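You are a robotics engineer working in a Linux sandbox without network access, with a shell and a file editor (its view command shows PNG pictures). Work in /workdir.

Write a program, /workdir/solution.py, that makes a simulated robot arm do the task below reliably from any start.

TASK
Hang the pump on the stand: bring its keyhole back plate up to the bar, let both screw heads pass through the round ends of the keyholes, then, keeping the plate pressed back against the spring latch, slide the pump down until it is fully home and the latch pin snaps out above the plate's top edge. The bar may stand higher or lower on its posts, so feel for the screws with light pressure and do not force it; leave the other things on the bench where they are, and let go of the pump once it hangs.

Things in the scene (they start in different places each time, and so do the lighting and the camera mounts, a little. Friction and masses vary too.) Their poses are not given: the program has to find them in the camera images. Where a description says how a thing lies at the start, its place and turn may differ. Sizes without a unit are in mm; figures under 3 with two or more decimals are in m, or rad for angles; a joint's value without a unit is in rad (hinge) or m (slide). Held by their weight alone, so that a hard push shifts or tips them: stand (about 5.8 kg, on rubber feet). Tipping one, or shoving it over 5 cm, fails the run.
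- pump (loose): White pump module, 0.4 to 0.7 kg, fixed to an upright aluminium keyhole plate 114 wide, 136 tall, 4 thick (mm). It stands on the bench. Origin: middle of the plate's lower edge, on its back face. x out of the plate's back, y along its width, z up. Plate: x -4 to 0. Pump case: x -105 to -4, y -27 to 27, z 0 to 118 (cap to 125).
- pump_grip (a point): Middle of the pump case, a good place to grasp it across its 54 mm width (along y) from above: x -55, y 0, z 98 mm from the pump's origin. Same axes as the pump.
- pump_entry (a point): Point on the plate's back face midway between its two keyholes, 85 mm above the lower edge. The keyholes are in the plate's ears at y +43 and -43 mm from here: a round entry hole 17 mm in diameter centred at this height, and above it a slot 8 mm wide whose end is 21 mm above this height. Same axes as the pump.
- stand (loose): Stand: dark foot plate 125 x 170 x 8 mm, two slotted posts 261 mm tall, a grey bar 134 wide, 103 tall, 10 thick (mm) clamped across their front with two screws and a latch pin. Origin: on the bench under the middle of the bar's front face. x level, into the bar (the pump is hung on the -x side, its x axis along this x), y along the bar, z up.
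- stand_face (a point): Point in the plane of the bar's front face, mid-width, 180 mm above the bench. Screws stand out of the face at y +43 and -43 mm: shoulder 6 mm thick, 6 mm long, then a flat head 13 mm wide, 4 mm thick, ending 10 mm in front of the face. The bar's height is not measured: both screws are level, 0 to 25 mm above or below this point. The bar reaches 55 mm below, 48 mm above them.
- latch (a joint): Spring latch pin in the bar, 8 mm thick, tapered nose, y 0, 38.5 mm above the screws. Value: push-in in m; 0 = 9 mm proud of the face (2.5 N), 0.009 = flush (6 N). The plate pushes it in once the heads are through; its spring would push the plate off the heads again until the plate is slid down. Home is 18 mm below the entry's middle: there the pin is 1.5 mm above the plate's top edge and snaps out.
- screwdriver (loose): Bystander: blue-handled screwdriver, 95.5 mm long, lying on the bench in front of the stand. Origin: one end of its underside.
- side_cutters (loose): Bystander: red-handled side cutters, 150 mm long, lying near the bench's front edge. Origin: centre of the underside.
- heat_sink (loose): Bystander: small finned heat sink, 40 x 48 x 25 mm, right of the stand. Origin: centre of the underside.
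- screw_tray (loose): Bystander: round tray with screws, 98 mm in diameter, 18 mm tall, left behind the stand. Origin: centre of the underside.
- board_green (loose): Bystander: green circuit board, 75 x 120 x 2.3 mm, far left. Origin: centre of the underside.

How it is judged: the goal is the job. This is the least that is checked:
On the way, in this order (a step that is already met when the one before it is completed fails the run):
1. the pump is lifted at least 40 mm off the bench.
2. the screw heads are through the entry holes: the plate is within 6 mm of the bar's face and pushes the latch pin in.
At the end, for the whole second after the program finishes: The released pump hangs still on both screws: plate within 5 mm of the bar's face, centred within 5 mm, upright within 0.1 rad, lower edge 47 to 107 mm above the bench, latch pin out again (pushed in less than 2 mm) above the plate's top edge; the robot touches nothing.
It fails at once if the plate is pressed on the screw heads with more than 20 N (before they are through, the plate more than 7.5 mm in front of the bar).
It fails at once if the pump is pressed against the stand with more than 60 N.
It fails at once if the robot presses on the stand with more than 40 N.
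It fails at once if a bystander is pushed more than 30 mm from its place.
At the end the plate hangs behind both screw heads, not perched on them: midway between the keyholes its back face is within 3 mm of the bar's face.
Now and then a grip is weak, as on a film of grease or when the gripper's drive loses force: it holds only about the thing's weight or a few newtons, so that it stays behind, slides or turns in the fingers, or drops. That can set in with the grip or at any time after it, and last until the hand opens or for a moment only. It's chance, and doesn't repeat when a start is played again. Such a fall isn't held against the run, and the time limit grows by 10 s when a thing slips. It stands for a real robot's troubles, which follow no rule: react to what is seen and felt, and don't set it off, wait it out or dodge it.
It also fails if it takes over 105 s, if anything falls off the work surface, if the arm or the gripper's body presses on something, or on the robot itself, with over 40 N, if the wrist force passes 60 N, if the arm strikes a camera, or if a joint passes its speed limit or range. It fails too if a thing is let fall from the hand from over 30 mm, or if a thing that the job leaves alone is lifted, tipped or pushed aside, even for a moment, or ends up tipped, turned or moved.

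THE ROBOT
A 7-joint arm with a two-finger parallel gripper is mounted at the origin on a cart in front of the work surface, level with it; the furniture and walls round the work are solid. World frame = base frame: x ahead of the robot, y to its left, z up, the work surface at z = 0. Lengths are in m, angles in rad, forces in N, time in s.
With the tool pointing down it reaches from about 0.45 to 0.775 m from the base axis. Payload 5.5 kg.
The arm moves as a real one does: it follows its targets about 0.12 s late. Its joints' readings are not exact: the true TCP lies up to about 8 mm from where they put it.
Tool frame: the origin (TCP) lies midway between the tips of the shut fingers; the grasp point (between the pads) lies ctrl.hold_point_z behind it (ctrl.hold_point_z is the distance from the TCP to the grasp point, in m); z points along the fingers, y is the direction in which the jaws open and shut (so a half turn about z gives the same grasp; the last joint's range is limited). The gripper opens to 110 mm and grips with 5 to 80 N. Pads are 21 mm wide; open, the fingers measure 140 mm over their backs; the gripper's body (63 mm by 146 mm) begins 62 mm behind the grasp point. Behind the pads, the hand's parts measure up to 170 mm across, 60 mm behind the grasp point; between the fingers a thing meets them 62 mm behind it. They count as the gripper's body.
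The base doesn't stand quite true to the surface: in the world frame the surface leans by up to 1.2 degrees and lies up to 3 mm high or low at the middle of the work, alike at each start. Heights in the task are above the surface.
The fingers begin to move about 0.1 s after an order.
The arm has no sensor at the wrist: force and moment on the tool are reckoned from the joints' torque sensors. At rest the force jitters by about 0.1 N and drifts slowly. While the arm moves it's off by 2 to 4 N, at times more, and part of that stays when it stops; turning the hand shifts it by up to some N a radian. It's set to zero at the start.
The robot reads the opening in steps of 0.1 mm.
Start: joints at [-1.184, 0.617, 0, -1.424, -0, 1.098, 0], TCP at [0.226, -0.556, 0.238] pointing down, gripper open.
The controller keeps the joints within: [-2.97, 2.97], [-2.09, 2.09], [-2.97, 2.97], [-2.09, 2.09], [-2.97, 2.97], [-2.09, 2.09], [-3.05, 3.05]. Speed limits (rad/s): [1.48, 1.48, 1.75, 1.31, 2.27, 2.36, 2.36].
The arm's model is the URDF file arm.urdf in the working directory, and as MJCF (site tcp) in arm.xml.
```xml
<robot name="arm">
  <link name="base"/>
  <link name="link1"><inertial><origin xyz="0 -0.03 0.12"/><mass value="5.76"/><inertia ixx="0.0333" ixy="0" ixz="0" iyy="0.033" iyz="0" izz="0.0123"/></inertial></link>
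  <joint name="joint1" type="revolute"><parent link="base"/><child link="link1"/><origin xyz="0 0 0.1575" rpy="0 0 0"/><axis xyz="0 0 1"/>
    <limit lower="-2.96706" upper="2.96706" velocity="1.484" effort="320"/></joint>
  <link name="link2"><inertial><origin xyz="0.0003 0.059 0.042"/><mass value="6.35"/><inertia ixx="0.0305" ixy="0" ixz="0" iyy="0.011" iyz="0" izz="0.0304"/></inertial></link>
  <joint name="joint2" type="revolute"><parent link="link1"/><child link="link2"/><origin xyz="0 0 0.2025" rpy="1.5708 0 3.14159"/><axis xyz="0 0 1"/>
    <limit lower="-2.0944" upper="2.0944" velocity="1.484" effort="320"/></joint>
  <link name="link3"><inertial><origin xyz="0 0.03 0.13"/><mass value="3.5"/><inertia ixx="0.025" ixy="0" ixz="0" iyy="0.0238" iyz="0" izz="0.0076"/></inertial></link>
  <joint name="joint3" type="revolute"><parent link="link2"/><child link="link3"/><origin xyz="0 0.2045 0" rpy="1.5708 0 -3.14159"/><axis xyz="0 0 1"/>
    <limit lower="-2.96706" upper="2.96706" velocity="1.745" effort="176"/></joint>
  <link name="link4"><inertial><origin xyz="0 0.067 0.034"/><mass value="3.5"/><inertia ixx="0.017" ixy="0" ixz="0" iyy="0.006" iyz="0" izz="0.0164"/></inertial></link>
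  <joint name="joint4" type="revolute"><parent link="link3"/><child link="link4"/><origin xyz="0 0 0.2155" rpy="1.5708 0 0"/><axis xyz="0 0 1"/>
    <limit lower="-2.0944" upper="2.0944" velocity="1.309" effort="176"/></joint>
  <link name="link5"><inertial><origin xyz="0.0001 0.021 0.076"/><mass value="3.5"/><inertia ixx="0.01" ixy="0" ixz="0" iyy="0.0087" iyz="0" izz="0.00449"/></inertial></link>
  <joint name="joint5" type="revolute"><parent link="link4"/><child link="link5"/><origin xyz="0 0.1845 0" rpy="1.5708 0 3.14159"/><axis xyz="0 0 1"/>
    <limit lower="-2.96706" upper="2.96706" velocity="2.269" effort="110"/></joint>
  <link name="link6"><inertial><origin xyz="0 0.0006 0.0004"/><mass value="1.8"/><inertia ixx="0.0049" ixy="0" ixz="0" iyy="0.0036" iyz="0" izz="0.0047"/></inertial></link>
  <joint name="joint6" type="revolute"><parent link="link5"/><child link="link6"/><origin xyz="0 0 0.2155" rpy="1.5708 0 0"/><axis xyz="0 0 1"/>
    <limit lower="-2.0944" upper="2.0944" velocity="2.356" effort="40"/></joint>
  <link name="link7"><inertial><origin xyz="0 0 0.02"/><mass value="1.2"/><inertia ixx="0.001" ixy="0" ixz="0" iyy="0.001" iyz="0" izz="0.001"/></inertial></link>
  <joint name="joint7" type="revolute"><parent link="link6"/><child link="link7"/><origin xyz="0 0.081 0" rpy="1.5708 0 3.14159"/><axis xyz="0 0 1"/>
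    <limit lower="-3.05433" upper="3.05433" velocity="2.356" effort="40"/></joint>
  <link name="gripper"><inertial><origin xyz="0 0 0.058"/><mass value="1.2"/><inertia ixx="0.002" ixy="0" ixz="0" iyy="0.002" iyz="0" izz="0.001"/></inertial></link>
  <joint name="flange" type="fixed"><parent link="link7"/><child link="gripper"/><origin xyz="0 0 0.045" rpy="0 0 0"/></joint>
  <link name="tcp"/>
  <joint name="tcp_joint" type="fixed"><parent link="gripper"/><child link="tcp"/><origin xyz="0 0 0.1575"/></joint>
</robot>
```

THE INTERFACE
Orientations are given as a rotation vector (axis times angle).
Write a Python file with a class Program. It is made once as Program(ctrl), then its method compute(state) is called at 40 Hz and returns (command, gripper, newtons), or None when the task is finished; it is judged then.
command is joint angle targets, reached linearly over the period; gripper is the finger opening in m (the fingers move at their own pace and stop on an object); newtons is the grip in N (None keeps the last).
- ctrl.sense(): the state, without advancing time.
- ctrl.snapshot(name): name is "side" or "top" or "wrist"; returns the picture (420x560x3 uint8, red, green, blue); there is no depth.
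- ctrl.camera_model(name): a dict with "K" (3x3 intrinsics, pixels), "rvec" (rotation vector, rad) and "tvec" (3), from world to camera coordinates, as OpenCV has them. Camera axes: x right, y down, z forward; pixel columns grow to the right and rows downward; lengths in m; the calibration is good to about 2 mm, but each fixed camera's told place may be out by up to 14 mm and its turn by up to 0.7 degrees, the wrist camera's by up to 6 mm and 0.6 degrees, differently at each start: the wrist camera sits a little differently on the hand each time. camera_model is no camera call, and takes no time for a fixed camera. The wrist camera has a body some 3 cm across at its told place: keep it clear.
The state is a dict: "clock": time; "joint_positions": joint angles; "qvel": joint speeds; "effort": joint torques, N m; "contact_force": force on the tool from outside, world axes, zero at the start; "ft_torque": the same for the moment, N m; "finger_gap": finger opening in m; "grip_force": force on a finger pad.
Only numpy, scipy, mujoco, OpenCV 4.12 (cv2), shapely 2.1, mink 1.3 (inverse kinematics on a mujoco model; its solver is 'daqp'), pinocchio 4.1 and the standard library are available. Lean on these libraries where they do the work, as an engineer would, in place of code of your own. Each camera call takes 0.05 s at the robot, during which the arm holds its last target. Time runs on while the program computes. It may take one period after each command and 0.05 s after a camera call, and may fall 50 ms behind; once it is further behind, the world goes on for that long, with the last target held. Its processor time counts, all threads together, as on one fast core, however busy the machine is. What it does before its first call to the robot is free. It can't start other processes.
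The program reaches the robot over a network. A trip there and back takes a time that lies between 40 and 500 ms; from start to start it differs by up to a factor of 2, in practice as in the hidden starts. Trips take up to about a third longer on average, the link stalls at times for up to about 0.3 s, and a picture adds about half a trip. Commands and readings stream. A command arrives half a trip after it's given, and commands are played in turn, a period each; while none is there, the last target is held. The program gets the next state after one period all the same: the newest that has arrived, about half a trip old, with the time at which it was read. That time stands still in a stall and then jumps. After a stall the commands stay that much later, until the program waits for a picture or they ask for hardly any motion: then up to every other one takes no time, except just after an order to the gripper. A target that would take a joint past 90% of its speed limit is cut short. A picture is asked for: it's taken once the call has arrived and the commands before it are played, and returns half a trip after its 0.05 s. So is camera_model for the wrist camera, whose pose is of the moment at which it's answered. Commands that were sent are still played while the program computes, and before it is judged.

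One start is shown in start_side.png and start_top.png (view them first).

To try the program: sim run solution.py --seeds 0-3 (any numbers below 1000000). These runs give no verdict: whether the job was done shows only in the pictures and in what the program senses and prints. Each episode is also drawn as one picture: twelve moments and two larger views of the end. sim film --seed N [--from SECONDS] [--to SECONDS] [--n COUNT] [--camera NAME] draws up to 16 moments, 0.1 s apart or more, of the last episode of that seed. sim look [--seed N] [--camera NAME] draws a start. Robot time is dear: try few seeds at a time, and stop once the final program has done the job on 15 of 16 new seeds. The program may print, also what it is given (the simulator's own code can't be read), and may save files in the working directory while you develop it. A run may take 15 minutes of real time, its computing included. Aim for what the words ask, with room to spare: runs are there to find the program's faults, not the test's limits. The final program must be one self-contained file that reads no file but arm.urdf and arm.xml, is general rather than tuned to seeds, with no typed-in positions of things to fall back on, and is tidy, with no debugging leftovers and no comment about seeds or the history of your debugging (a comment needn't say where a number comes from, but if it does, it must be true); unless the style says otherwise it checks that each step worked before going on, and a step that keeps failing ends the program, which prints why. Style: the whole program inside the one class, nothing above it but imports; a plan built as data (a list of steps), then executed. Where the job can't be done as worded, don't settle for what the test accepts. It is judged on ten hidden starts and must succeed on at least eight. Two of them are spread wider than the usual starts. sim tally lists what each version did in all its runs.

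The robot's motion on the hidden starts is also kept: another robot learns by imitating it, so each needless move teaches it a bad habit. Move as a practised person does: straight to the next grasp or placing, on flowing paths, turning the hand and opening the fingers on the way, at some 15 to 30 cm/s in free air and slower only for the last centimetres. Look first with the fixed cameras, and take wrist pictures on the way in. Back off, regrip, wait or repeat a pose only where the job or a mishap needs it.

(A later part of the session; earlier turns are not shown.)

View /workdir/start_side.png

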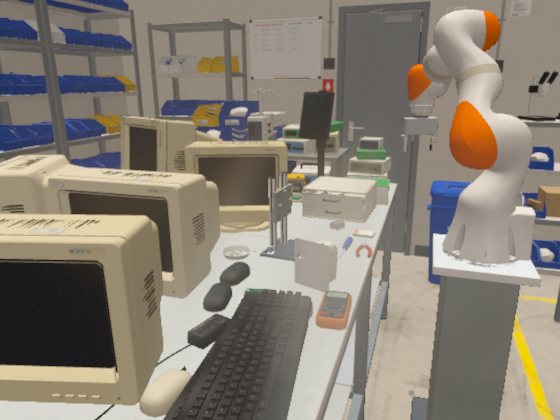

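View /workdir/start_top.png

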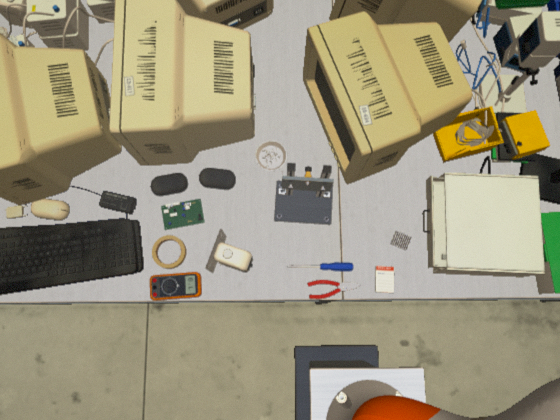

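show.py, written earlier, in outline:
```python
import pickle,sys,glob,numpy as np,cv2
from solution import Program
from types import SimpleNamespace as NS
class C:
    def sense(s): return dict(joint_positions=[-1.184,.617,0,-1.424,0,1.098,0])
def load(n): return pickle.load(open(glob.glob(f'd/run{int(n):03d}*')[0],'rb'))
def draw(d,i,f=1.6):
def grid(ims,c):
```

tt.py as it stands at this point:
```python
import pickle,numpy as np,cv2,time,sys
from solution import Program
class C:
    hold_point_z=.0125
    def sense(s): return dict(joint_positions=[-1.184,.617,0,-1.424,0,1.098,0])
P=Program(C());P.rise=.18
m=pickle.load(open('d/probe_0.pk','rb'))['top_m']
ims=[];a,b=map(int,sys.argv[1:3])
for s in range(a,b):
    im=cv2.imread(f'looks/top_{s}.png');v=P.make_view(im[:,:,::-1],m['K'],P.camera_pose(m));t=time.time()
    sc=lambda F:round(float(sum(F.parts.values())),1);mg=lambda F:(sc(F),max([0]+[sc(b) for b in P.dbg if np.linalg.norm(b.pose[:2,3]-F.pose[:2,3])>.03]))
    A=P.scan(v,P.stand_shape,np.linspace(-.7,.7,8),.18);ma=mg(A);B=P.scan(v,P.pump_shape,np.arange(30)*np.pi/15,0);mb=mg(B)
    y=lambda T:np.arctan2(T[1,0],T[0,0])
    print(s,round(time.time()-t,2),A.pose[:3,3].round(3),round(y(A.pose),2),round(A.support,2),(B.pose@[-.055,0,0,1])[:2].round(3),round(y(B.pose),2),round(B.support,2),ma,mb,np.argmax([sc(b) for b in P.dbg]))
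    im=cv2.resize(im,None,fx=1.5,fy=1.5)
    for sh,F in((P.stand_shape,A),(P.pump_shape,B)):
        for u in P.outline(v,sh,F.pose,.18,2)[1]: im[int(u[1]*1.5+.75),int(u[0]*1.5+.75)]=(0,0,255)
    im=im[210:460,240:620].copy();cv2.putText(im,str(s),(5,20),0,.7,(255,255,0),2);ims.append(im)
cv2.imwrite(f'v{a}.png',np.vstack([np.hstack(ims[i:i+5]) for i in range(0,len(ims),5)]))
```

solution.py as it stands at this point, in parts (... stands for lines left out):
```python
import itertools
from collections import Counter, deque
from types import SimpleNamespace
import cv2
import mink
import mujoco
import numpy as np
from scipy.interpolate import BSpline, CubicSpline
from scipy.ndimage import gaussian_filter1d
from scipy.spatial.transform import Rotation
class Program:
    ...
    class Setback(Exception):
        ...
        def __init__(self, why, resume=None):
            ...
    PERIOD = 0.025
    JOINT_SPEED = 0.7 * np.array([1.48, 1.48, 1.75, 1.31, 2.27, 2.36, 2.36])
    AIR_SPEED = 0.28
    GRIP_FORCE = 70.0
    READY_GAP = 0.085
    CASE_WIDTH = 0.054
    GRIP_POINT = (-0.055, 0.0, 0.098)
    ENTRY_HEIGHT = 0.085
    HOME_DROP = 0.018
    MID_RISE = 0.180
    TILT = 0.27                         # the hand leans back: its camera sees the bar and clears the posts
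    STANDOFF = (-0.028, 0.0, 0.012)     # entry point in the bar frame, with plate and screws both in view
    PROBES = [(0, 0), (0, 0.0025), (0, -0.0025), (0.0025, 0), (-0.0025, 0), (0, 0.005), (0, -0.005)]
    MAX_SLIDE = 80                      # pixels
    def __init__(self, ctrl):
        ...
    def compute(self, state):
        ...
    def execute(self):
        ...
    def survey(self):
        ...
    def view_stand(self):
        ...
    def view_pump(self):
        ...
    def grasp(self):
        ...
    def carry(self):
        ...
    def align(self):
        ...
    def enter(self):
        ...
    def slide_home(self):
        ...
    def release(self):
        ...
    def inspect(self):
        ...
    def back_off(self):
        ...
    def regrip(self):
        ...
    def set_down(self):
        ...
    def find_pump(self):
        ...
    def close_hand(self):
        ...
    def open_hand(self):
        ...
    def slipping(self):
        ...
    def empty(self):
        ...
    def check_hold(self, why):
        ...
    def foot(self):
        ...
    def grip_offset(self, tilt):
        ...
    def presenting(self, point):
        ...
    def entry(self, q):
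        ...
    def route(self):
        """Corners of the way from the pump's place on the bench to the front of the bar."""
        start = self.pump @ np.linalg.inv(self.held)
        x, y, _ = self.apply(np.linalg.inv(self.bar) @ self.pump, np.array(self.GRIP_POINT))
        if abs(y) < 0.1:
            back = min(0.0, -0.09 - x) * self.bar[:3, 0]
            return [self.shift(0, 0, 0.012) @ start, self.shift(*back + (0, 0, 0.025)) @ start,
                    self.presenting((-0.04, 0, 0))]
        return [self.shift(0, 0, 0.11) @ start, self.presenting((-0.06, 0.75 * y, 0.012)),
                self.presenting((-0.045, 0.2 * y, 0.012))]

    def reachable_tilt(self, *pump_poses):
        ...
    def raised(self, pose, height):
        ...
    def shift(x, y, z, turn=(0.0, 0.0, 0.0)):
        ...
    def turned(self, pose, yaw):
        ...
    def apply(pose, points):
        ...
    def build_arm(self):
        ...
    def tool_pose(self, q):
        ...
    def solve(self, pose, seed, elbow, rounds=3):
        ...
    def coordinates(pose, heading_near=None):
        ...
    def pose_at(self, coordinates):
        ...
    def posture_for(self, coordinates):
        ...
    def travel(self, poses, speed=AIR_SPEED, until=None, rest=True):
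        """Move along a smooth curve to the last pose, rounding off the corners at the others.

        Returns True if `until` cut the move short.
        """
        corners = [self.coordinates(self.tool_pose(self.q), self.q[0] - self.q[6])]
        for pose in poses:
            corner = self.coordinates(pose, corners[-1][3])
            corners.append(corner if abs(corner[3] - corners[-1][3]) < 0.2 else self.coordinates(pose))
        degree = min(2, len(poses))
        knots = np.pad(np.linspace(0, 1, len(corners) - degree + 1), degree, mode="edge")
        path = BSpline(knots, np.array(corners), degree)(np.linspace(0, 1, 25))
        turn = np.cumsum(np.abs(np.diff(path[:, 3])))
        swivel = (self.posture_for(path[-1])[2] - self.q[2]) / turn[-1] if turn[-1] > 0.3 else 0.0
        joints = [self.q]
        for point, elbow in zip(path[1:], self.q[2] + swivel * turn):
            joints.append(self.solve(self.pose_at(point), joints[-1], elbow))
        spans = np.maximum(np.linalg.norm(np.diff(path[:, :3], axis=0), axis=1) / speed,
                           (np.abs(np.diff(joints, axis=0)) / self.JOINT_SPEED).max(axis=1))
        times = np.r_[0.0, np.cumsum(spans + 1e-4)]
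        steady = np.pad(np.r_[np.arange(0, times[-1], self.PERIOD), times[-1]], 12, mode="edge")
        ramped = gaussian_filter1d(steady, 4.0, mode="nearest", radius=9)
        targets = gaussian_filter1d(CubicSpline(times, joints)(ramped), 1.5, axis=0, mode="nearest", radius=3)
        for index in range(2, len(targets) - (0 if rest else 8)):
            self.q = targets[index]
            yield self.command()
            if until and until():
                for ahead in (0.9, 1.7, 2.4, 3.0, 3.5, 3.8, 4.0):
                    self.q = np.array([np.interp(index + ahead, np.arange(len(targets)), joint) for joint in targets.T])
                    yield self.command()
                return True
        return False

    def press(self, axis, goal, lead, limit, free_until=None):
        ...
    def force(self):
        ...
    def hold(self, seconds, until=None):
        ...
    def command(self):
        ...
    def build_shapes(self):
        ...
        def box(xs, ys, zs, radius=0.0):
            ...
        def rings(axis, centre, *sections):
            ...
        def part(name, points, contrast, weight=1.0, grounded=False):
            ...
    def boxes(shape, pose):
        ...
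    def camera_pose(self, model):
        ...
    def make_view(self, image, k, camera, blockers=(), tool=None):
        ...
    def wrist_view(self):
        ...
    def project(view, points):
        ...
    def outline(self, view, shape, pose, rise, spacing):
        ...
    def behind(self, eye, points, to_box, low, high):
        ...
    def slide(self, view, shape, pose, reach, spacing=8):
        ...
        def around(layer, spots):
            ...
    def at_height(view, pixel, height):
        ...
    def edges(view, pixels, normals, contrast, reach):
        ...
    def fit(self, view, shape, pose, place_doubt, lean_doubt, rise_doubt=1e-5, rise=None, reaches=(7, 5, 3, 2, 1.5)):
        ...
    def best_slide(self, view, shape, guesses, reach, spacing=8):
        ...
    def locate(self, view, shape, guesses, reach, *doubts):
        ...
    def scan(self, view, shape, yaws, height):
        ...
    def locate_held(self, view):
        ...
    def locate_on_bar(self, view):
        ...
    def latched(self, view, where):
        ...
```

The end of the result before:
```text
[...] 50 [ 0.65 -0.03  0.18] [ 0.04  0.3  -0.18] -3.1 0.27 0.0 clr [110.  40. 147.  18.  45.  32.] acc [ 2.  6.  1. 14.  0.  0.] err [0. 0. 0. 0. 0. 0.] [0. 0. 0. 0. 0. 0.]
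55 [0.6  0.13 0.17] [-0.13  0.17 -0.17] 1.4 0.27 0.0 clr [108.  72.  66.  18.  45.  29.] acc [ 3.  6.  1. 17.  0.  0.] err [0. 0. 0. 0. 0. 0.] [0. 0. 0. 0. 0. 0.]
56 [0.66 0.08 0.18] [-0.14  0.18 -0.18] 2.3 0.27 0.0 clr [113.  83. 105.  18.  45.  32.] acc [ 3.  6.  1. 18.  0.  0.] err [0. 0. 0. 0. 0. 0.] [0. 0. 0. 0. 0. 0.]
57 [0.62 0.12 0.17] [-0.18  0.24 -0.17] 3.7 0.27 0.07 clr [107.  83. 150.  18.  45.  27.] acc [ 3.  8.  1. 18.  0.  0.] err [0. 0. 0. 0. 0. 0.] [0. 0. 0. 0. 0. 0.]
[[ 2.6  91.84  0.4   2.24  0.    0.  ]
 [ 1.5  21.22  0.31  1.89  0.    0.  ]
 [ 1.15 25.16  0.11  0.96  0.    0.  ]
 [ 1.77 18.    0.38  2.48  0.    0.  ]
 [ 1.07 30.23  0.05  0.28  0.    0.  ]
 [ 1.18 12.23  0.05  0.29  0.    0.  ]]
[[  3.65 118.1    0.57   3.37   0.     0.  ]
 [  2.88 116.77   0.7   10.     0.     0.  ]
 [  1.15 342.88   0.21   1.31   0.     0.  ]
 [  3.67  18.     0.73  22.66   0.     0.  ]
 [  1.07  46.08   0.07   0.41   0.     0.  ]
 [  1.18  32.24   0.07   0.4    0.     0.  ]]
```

```bash
cd /workdir; export OMP_NUM_THREADS=1 OPENBLAS_NUM_THREADS=1; python - <<'E'
s=open('solution.py').read()
s=s.replace('''times[-1]], 12, mode="edge")
        ramped = gaussian_filter1d(steady, 4.0, mode="nearest", radius=9)
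        targets = gaussian_filter1d(CubicSpline(times, joints)(ramped), 1.5, axis=0, mode="nearest", radius=3)
        for index in range(2, len(targets) - (0 if rest else 8)):''','''times[-1]], 11, mode="edge")
        targets = gaussian_filter1d(CubicSpline(times, joints)(steady), 4.0, axis=0, mode="nearest", radius=11)
        for index in range(1, len(targets) - (0 if rest else 8)):''')
open('solution.py','w').write(s)
E
python geo.py 1 | tail -14
cat > tt.py <<'E'
from show import *
m=pickle.load(open('d/probe_0.pk','rb'))['top_m'];P.rise=.18
a,b=map(int,sys.argv[1:3])
for s in range(a,b):
    im=cv2.imread(f'looks/top_{s}.png');v=P.make_view(im[:,:,::-1],m['K'],P.camera_pose(m))
    A=P.scan(v,P.stand_shape,np.linspace(-.7,.7,8),.18);B=max(P.scan(v,P.pump_shape,np.arange(30)*np.pi/15,0),key=lambda f:sum(f.parts.values()))
    sc=lambda f:P.slide(v,P.stand_shape,f.pose,2,3)[0]
    r=max([sc(f) for f in A if np.linalg.norm(f.pose[:2,3]-A[0].pose[:2,3])>.05])
    print(s,*A[0].pose[:2,3].round(2),round(A[0].support,2),round(float(sc(A[0])/r),2),'|',*B.pose[:2,3].round(2),round(B.support,2))
E
for a in 0 30 60 90; do python tt.py $a $((a+30)) > tt$a.log & done; wait; cat tt{0,30,60,90}.log | paste - - - -
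```

```text
12 [0.54 0.25 0.18] [-0.05  0.17 -0.18] 3.9 0.27 -0.15 clr [106.  46.  42.   8.  45.  32.] acc [3. 7. 1. 5. 0. 0.] err [0. 0. 0. 0. 0. 0.] [0. 0. 0. 0. 0. 0.]
[[ 2.55 81.23  0.4   2.31  0.    0.  ]
 [ 1.5  27.85  0.3   1.9   0.    0.  ]
 [ 1.12 33.94  0.11  0.98  0.    0.  ]
 [ 1.8   8.02  0.33  2.7   0.    0.  ]
 [ 1.05 34.68  0.05  0.31  0.    0.  ]
 [ 1.15 14.85  0.06  0.33  0.    0.  ]]
[[  3.65 118.1    0.58   3.28   0.     0.  ]
 [  3.08 118.1    0.7    6.61   0.     0.  ]
 [  1.12 319.85   0.23   1.57   0.     0.  ]
 [  3.73  18.     0.7    9.7    0.06   0.43]
 [  1.05  46.08   0.07   0.43   0.     0.  ]
 [  1.15  32.24   0.07   0.42   0.     0.  ]]
0 0.59 0.13 0.56 1.75 | 0.56 0.36 0.9	1 0.67 0.21 0.6 1.44 | 0.45 0.26 0.99	2 0.59 0.04 0.61 1.45 | 0.53 0.38 0.84	3 0.59 0.1 0.68 1.32 | 0.44 0.29 1.0
4 0.62 0.13 0.66 1.4 | 0.5 0.35 0.97	5 0.62 0.05 0.73 1.38 | 0.47 0.38 0.95	6 0.61 0.14 0.53 1.31 | 0.52 0.33 0.97	7 0.63 0.16 0.6 1.47 | 0.5 0.34 0.91
8 0.58 0.05 0.59 1.48 | 0.51 0.36 0.92	9 0.56 0.15 0.65 1.36 | 0.55 0.38 0.93	10 0.62 0.07 0.59 1.34 | 0.48 0.4 0.98	11 0.59 0.12 0.55 1.47 | 0.46 0.36 0.99
12 0.62 0.15 0.76 1.79 | 0.43 0.28 0.99	13 0.65 0.17 0.7 1.44 | 0.55 0.4 0.81	14 0.6 -0.05 0.56 1.49 | 0.56 0.37 0.9	15 0.56 0.06 0.73 1.54 | 0.52 0.42 0.95
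16 0.55 0.17 0.73 1.45 | 0.51 0.34 1.0	17 0.62 0.12 0.79 1.55 | 0.51 0.27 0.99	18 0.58 0.05 0.66 1.58 | 0.55 0.28 0.96	19 0.66 0.23 0.74 1.66 | 0.49 0.36 0.97
20 0.61 0.09 0.73 1.62 | 0.56 0.36 0.92	21 0.62 0.18 0.67 1.47 | 0.49 0.42 0.98	22 0.59 0.0 0.65 1.54 | 0.57 0.42 0.94	23 0.62 0.09 0.8 1.79 | 0.54 0.29 0.9
24 0.59 0.08 0.65 1.2 | 0.54 0.22 0.9	25 0.6 0.14 0.74 1.54 | 0.5 0.3 0.94	26 0.6 0.08 0.71 1.72 | 0.59 0.37 0.8	27 0.57 0.13 0.74 1.58 | 0.51 0.35 0.97
28 0.64 0.1 0.68 1.46 | 0.46 0.29 0.92	29 0.54 0.07 0.58 1.58 | 0.47 0.31 0.96	30 0.64 0.17 0.76 1.54 | 0.52 0.31 0.91	31 0.64 0.07 0.69 1.2 | 0.55 0.48 0.93
32 0.63 0.1 0.7 1.41 | 0.57 0.41 0.93	33 0.58 0.12 0.59 1.94 | 0.53 0.27 0.91	34 0.59 0.14 0.69 1.37 | 0.52 0.37 0.73	35 0.65 0.16 0.61 1.28 | 0.56 0.39 0.61
36 0.53 0.04 0.61 1.51 | 0.5 0.32 0.9	37 0.58 0.02 0.63 1.45 | 0.52 0.18 0.89	38 0.6 0.14 0.62 1.54 | 0.53 0.33 0.97	39 0.64 0.15 0.65 1.4 | 0.54 0.48 0.79
40 0.52 0.02 0.7 1.9 | 0.48 0.27 0.93	41 0.6 0.09 0.74 1.54 | 0.49 0.37 0.96	42 0.55 0.1 0.61 1.4 | 0.5 0.34 0.9	43 0.61 0.1 0.67 1.35 | 0.5 0.32 0.95
44 0.61 0.04 0.62 1.39 | 0.5 0.39 0.98	45 0.58 0.06 0.69 1.79 | 0.47 0.34 0.96	46 0.62 0.02 0.67 1.38 | 0.55 0.25 1.0	47 0.59 0.01 0.7 1.54 | 0.53 0.29 0.97
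48 0.58 0.09 0.58 1.41 | 0.51 0.29 0.95	49 0.58 0.12 0.64 1.55 | 0.53 0.36 0.99	50 0.59 0.11 0.74 1.52 | 0.56 0.29 0.96	51 0.64 0.06 0.62 1.44 | 0.54 0.31 0.93
52 0.57 0.06 0.72 1.81 | 0.51 0.42 0.98	53 0.58 0.01 0.57 2.04 | 0.57 0.38 0.97	54 0.62 0.11 0.56 1.34 | 0.49 0.46 0.95	55 0.66 0.09 0.53 1.25 | 0.5 0.32 0.94
56 0.63 0.07 0.68 1.57 | 0.52 0.37 0.82	57 0.53 0.08 0.63 1.48 | 0.52 0.35 0.78	58 0.63 0.16 0.71 1.49 | 0.59 0.4 0.91	59 0.64 0.25 0.74 1.57 | 0.43 0.24 0.92
60 0.6 0.03 0.71 1.44 | 0.56 0.37 0.75	61 0.62 0.1 0.58 1.42 | 0.52 0.37 0.98	62 0.55 0.01 0.68 1.65 | 0.51 0.34 0.94	63 0.65 0.23 0.75 1.52 | 0.44 0.28 1.0
64 0.58 0.06 0.72 1.57 | 0.56 0.36 0.97	65 0.66 0.21 0.79 1.64 | 0.48 0.4 0.92	66 0.59 0.07 0.65 1.2 | 0.52 0.3 0.92	67 0.57 0.13 0.55 1.43 | 0.54 0.39 0.93
68 0.66 0.19 0.78 1.71 | 0.46 0.23 0.84	69 0.61 0.09 0.68 1.29 | 0.47 0.32 1.0	70 0.57 0.22 0.61 1.64 | 0.51 0.36 0.78	71 0.64 0.15 0.73 1.48 | 0.59 0.29 0.91
72 0.62 0.13 0.75 1.63 | 0.54 0.24 0.96	73 0.65 -0.02 0.69 1.3 | 0.46 0.33 0.93	74 0.66 0.17 0.69 1.62 | 0.51 0.39 0.79	75 0.59 0.07 0.59 1.5 | 0.52 0.41 0.98
76 0.63 0.12 0.59 1.39 | 0.53 0.3 0.89	77 0.63 0.02 0.73 1.6 | 0.52 0.32 0.96	78 0.56 0.13 0.67 1.4 | 0.52 0.41 0.96	79 0.61 0.04 0.68 1.49 | 0.56 0.23 0.92
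80 0.59 0.08 0.76 1.36 | 0.51 0.34 0.86	81 0.59 0.07 0.76 1.59 | 0.54 0.44 0.93	82 0.64 0.17 0.71 1.49 | 0.5 0.38 0.91	83 0.59 0.01 0.77 1.5 | 0.51 0.29 0.84
84 0.58 0.1 0.7 1.41 | 0.46 0.28 0.91	85 0.61 0.05 0.75 1.38 | 0.57 0.42 0.91	86 0.6 0.05 0.65 1.52 | 0.53 0.24 0.9	87 0.6 0.02 0.76 1.62 | 0.56 0.35 0.88
88 0.59 0.09 0.74 1.67 | 0.54 0.3 1.0	89 0.6 0.05 0.7 1.63 | 0.54 0.31 0.96	90 0.59 0.03 0.67 1.62 | 0.5 0.2 0.86	91 0.61 0.05 0.73 1.57 | 0.57 0.29 0.91
92 0.58 0.04 0.67 1.46 | 0.48 0.47 0.97	93 0.58 -0.0 0.68 1.44 | 0.45 0.24 0.94	94 0.64 0.13 0.67 1.6 | 0.57 0.38 0.73	95 0.64 0.08 0.77 1.48 | 0.55 0.48 0.97
96 0.56 0.05 0.73 1.5 | 0.5 0.27 0.83	97 0.66 0.2 0.64 1.59 | 0.57 0.34 0.99	98 0.59 0.06 0.69 1.39 | 0.53 0.4 0.92	99 0.62 0.03 0.54 1.52 | 0.51 0.33 0.92
100 0.6 0.06 0.68 1.26 | 0.45 0.45 0.92	101 0.64 0.17 0.67 1.6 | 0.55 0.34 0.96	102 0.64 0.06 0.72 1.27 | 0.56 0.29 0.75	103 0.59 0.08 0.61 1.53 | 0.53 0.33 0.94
104 0.57 0.06 0.74 1.58 | 0.48 0.27 0.99	105 0.67 0.16 0.75 1.51 | 0.56 0.35 0.94	106 0.55 0.1 0.65 1.73 | 0.51 0.32 0.83	107 0.6 0.07 0.63 1.43 | 0.47 0.38 0.99
108 0.58 0.05 0.72 1.57 | 0.48 0.39 0.91	109 0.59 0.12 0.69 1.29 | 0.51 0.4 0.82	110 0.59 0.02 0.71 1.63 | 0.56 0.28 0.91	111 0.59 -0.03 0.6 1.68 | 0.51 0.23 0.91
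112 0.57 0.08 0.66 1.76 | 0.5 0.32 0.96	113 0.6 0.03 0.71 1.63 | 0.49 0.31 0.95	114 0.6 0.12 0.62 1.67 | 0.54 0.39 0.93	115 0.57 0.16 0.65 1.63 | 0.54 0.4 0.78
116 0.57 0.12 0.65 1.53 | 0.49 0.38 0.91	117 0.62 0.03 0.65 1.5 | 0.57 0.2 0.75	118 0.56 0.05 0.74 1.51 | 0.5 0.29 0.97	119 0.63 0.12 0.68 1.47 | 0.48 0.27 0.98
```

```bash
cd /workdir; export OMP_NUM_THREADS=1 OPENBLAS_NUM_THREADS=1; python - <<'E'
s=open('solution.py').read()
s=s.replace('''        return [self.shift(0, 0, 0.11) @ start, self.presenting((-0.06, 0.75 * y, 0.012)),
                self.presenting((-0.045, 0.2 * y, 0.012))]''','''        beside = np.copysign(max(0.75 * abs(y), 0.17), y)
        return [self.shift(0, 0, 0.11) @ start, self.presenting((-0.06, beside, 0.012)),
                self.presenting((-0.045, 0.25 * beside, 0.012))]''')
open('solution.py','w').write(s)
E
python geo.py 1 | tail -13 | head -7; cat solution.py devtail.py > dev.py; sim run dev.py --seeds 1-4
```

```text
12 [0.54 0.25 0.18] [-0.05  0.17 -0.18] 3.9 0.27 -0.15 clr [106.  46.  42.   8.  45.  32.] acc [3. 7. 1. 5. 0. 0.] err [0. 0. 0. 0. 0. 0.] [0. 0. 0. 0. 0. 0.]
[[ 2.55 81.23  0.4   2.31  0.    0.  ]
 [ 1.5  27.85  0.3   1.9   0.    0.  ]
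 [ 1.12 33.94  0.11  0.98  0.    0.  ]
 [ 1.82  8.02  0.33  2.71  0.    0.  ]
 [ 1.05 34.68  0.05  0.31  0.    0.  ]
 [ 1.15 14.85  0.06  0.33  0.    0.  ]]
seed 1: stopped at 27.69 s: the force at the wrist passed 60 N (27.69 s, 2.05 s of it while the program computed)
  peaks (forces smoothed over 0.04 s; joint_speed as a share of its limit): {'wrist_N': 61.74, 'joint_speed': 0.7}
  printed:
    [0.00] survey
    [1.27] view stand
       1 pad [2.5 3.2 1.2] [-3.  0. -3.] 180.0 1.0 pad1.00
       1 bar [627.1 187.1 158.1] [213.  27. -18.] 161.2 0.86 bar0.72 crease0.95 pin0.57 foot1.00 head0.50 shoulder1.00 post1.00
       1 bar [625.1 188.7 164.3] [213.  16. -29.] 169.2 0.68 bar0.67 crease0.93 pin0.21 foot1.00 head0.38 shoulder0.17 post0.04
       1 bar [626.2 187.6 161.1] [216.  19.  -4.] 197.3 0.67 bar0.72 crease0.91 pin0.71 foot0.76 head0.54 shoulder0.67 post0.33
    [5.17] view pump
       2 plate [405.6 234.3   0.5] [-2.251e+03 -2.900e+01  1.000e+00] 161.2 0.99 plate0.99 case0.99 cap1.00
    [8.54] grasp
    [10.09] carry
    [12.81] align
       3 plate [-0.7  0.4  0.4] [1. 3. 6.] 161.2 0.74 plate0.76 case0.45 cap0.62
       3 bar [627.9 187.3 159.8] [215.  24. -19.] 161.5 0.66 bar0.59 crease0.94 pin0.38 foot1.00 head0.43 shoulder1.00
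    [13.26] enter
       felt 0 aim [1.3 0.  0. ] at [ 0.  -0.  -0.6] [-7.6 -0.1  1.6]
    [18.55] slide home
       felt 2 aim [  1.3   0.  -18.6] at [  0.5  -0.1 -18.1] [-10.8  -2.6   7.3]
    [21.18] release
       4 bar [627.6 187.6 160. ] [213.  24. -18.] 161.5 0.52 bar0.43 crease0.96 post0.80
       4 plate [626.5 180.8  75.3] [214.  22. -15.] 161.5 0.64 plate0.72 case0.26 cap0.24
    release: the pump is not on the bar; next: find pump
    [22.91] find pump
       5 plate [630.1 178.9   4.3] [212.  43. -24.] 161.5 0.62 plate0.70 case0.36 cap0.00
       5 plate [523.7 155.5   6.4] [-2922.   -15.    26.] 161.5 0.27 plate0.21 case0.50 cap0.07
       5 plate [523.4 159.3   6.6] [-2.966e+03 -1.000e+01 -2.000e+00] 161.5 0.31 plate0.21 case0.64 cap0.03
       5 plate [485.8 131.6   3.9] [2924.  -40.   18.] 161.5 0.38 plate0.44 case0.26 cap0.21
       5 plate [524.4 152.5   6.6] [-2839.   -18.    34.] 161.5 0.22 plate0.16 case0.44 cap0.03
       5 plate [482.  114.6   2.3] [3118.  -54.   23.] 161.5 0.24 plate0.15 case0.41 cap0.00
    [24.45] view pump
       6 plate [633.1 158.9   5.9] [211.  52. -23.] 161.5 0.61 plate0.67 case0.34 cap0.22
    [26.42] grasp
seed 2: ran (22.68 s, 1.48 s of it while the program computed)
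  peaks (forces smoothed over 0.04 s; joint_speed as a share of its limit): {'wrist_N': 24.19, 'joint_speed': 0.69}
  printed:
    [0.00] survey
    [1.20] view stand
       1 pad [ 4.8 -1.8  2.8] [5. 0. 3.] 180.0 1.0 pad1.00
       1 bar [556.4  26.5 204.7] [-215.   13.  -25.] 203.0 0.86 bar0.76 crease0.97 pin0.69 foot0.99 head0.43 shoulder0.71 post0.87
       1 bar [556.4  26.5 204.8] [-215.   13.  -25.] 203.0 0.86 bar0.76 crease0.97 pin0.69 foot0.99 head0.43 shoulder0.71 post0.87
       1 bar [556.4  26.5 204.8] [-215.   12.  -25.] 203.0 0.86 bar0.77 crease0.97 pin0.69 foot0.99 head0.43 shoulder0.71 post0.87
    [4.51] view pump
       2 plate [503.4 367.5  -3.5] [-1396.   -28.   -19.] 203.0 1.0 plate1.00 case0.99 cap0.93
    [7.62] grasp
    [9.14] carry
    [11.80] align
       3 plate [-1.  -0.2  0.4] [ 1.  5. -1.] 203.0 0.93 plate0.94 case0.87 cap0.44
       3 bar [556.7  26.2 205.1] [-215.   12.  -27.] 202.6 0.73 bar0.65 crease0.96 pin0.64 foot0.97 head0.41 shoulder0.70 post0.88
    [12.22] enter
       felt 0 aim [1.1 0.  0. ] at [-0.1 -0.1 -0.5] [-7.8  1.3  1.8]
    [16.99] slide home
       felt 2 aim [  1.1   0.  -18.4] at [  0.2  -0.2 -18. ] [-12.2   1.3   7.3]
    [19.64] release
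       4 bar [556.5  26.6 205.1] [-216.   11.  -26.] 202.6 0.67 bar0.57 crease0.97 post0.87
       4 plate [552.8  24.3 100.5] [-215.    5.  -27.] 202.6 0.71 plate0.70 case0.77 cap0.98
       latched True [ -2.6  -0.2 -19.7] (np.float32(144.22134), np.float32(33.44793), np.float32(33.801056))
    the pump hangs on both screws, latched
    end 21.1 tilt 0.27 d/run002_3264.pk
seed 3: ran (42.27 s, 2.65 s of it while the program computed)
  peaks (forces smoothed over 0.04 s; joint_speed as a share of its limit): {'wrist_N': 49.31, 'joint_speed': 0.7}
  printed:
    [0.00] survey
    [1.38] view stand
       1 pad [-0.1 -1.1 -0.3] [-2.  0. -3.] 180.0 1.0 pad1.00
       1 bar [558.3  91.9 168.9] [ 27.  22. -18.] 169.1 0.85 bar0.75 crease0.94 pin0.71 foot0.98 head0.54 shoulder1.00 post0.85
       1 bar [558.3  91.9 169. ] [ 27.  22. -18.] 169.2 0.85 bar0.75 crease0.94 pin0.71 foot0.98 head0.54 shoulder1.00 post0.85
       1 bar [558.   92.3 169.8] [31. 22.  3.] 198.1 0.65 bar0.72 crease0.93 pin0.57 foot0.74 head0.54 shoulder1.00 post0.12
    [4.83] view pump
       2 plate [415.4 277.6  -0.9] [-2869.   -21.    17.] 169.1 1.0 plate1.00 case0.97 cap1.00
    [8.31] grasp
    [9.88] carry
    [13.31] align
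       3 plate [-0.8  0.4  0.8] [-1.  4.  8.] 169.1 0.75 plate0.76 case0.71 cap0.43
       3 bar [559.   90.9 170. ] [ 30.  20. -20.] 169.4 0.77 bar0.74 crease0.96 pin0.45 foot0.97 head0.65 shoulder1.00
    [13.78] enter
       felt 0 aim [1.6 0.  0. ] at [ 0.3 -0.1 -0.6] [-7.6  0.5  2.7]
    [19.49] slide home
       felt 2 aim [  1.6   0.  -18.7] at [  0.6  -0.2 -18.2] [-12.   -0.2   7.8]
    [22.25] release
       4 bar [558.6  91.4 170.3] [ 29.  21. -19.] 169.4 0.58 bar0.47 crease0.96 post0.79
       4 plate [555.9  88.4  85.3] [ 27.  22. -20.] 169.4 0.62 plate0.64 case0.53 cap0.25
       latched False [-1.  -1.3 -0. ] (np.float32(164.49791), np.float32(42.56123), np.float32(41.98161))
    release: the latch has not snapped out; next: regrip
    [24.03] regrip
    regrip: the fingers have no firm hold of the case; next: view pump
    [25.98] view pump
       5 plate [556.6  80.4  85.8] [ 27.  20. -19.] 169.4 0.6 plate0.63 case0.49 cap0.26
    [27.37] grasp
    grasp: the fingers have no firm hold of the case; next: view pump
    [29.34] view pump
       6 plate [557.9  87.8  83.6] [ 70.  16. -16.] 169.4 0.61 plate0.65 case0.39 cap0.22
    [30.70] grasp
    [32.23] carry
    [33.08] align
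       7 plate [ 0.4 -1.4 -0.9] [-2. -4.  1.] 169.4 0.64 plate0.68 case0.23 cap0.41
       7 plate [-12.9  -0.3 -24.7] [ -3. 107.  -2.] 169.4 0.79 plate0.80 case0.69 cap0.97
       7 plate [-11.2  -1.9 -14.7] [-12. 102. -29.] 169.4 0.72 plate0.79 case0.22 cap0.00
       7 plate [-14.    6.1  -7.9] [ -1. 113.   7.] 169.4 0.68 plate0.73 case0.34 cap0.30
       7 plate [-14.4   8.1  -5.8] [  4. 113.  19.] 169.4 0.66 plate0.71 case0.35 cap0.30
    align: the pump has moved in the fingers; next: set down
    [33.56] set down
       felt 2 aim [ 0.1 -2.6 14.7] at [-0.8 -2.7 16.1] [ 0.7 -6.7  3.4]
    [36.04] view pump
       8 plate [539.3  79.2  80.3] [170.  17. -14.] 169.4 0.18 plate0.18 case0.21 cap0.20
    view pump: the pump is not where it was expected; next: find pump
    [37.26] find pump
       9 plate [505.   88.1  80.4] [57. 69. -7.] 169.4 0.58 plate0.59 case0.52 cap0.72
       9 plate [505.2  89.7  80.5] [69. 68.  6.] 169.4 0.57 plate0.57 case0.57 cap0.86
       9 plate [505.   86.1  80.3] [ 48.  69. -24.] 169.4 0.52 plate0.53 case0.43 cap0.72
       9 plate [450.7  43.5  85. ] [1591.   18.   23.] 169.4 0.53 plate0.56 case0.23 cap0.32
       9 plate [405.   68.8  86. ] [-2934.   -26.    16.] 169.4 0.19 plate0.05 case0.35 cap0.17
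       9 plate [414.4  81.3  86.3] [-3057.   -24.     8.] 169.4 0.36 plate0.28 case0.47 cap0.17
    find pump: no upright pump is in sight; next: find pump
    [39.03] find pump
       10 plate [505.4  88.   80.1] [59. 67. -8.] 169.4 0.59 plate0.59 case0.58 cap0.79
       10 plate [505.7  90.1  80.7] [71. 65. 10.] 169.4 0.54 plate0.53 case0.55 cap0.86
       10 plate [451.1  43.7  85.2] [1593.   16.   21.] 169.4 0.53 plate0.56 case0.27 cap0.32
       10 plate [505.3  85.3  80.2] [ 49.  68. -30.] 169.4 0.53 plate0.53 case0.54 cap0.62
       10 plate [418.6  76.9  83. ] [-2965.     4.    -7.] 169.4 0.25 plate0.18 case0.35 cap0.17
       10 plate [395.1  80.8  78.4] [-3087.   -19.    -6.] 169.4 0.39 plate0.19 case0.61 cap0.00
    find pump: no upright pump is in sight; giving up
    end 40.1 tilt 0.27 d/run003_3262.pk
seed 4: ran (22.17 s, 1.47 s of it while the program computed)
  peaks (forces smoothed over 0.04 s; joint_speed as a share of its limit): {'wrist_N': 26.03, 'joint_speed': 0.48}
  printed:
    [0.00] survey
    [1.28] view stand
       1 pad [-1.3 -1.7  4.2] [10.  0.  2.] 180.0 0.68 pad0.95
       1 bar [618.3 109.4 199.4] [-205.   15.  -26.] 202.7 0.82 bar0.67 crease1.00 pin0.62 foot1.00 head0.73 shoulder1.00 post0.89
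       1 bar [618.3 109.4 199.4] [-205.   15.  -26.] 202.7 0.82 bar0.67 crease1.00 pin0.62 foot1.00 head0.67 shoulder1.00 post0.89
       1 bar [618.3 109.4 199.4] [-205.   15.  -26.] 202.7 0.82 bar0.67 crease1.00 pin0.69 foot1.00 head0.73 shoulder1.00 post0.89
    [5.06] view pump
       2 plate [506.  324.9  -6.9] [-174.    8.  -25.] 202.7 0.97 plate1.00 case0.82 cap0.86
    [7.53] grasp
    [9.06] carry
    [11.06] align
       3 plate [0.3 0.4 1.1] [ 1.  2. -2.] 202.7 0.7 plate0.71 case0.63 cap0.72
       3 bar [618.3 108.7 200.8] [-204.   14.  -26.] 202.8 0.72 bar0.66 crease1.00 pin0.45 foot0.97 head0.39 shoulder0.90 post0.93
    [11.52] enter
       felt 0 aim [1.5 0.  0. ] at [ 0.2 -0.1 -0.6] [-7.5 -1.1  0.9]
    [16.50] slide home
       felt 2 aim [  1.5   0.  -18.7] at [  0.6  -0.1 -18.3] [-13.2  -2.5   8.2]
    [19.09] release
       4 bar [618.1 108.9 200.6] [-206.   14.  -26.] 202.8 0.56 bar0.41 crease1.00 post0.87
       4 plate [614.3 107.7  97. ] [-203.    7.  -22.] 202.8 0.71 plate0.74 case0.55 cap0.90
       latched True [ -2.7   0.5 -18.7] (np.float32(159.45667), np.float32(52.517796), np.float32(52.701794))
    the pump hangs on both screws, latched
    end 20.5 tilt 0.27 d/run001_3267.pk
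seed 1 drawn, picture: /workdir/pics/film_8_1.png
seed 2 drawn, picture: /workdir/pics/film_8_2.png
seed 3 drawn, picture: /workdir/pics/film_8_3.png
seed 4 drawn, picture: /workdir/pics/film_8_4.png
4 run
```

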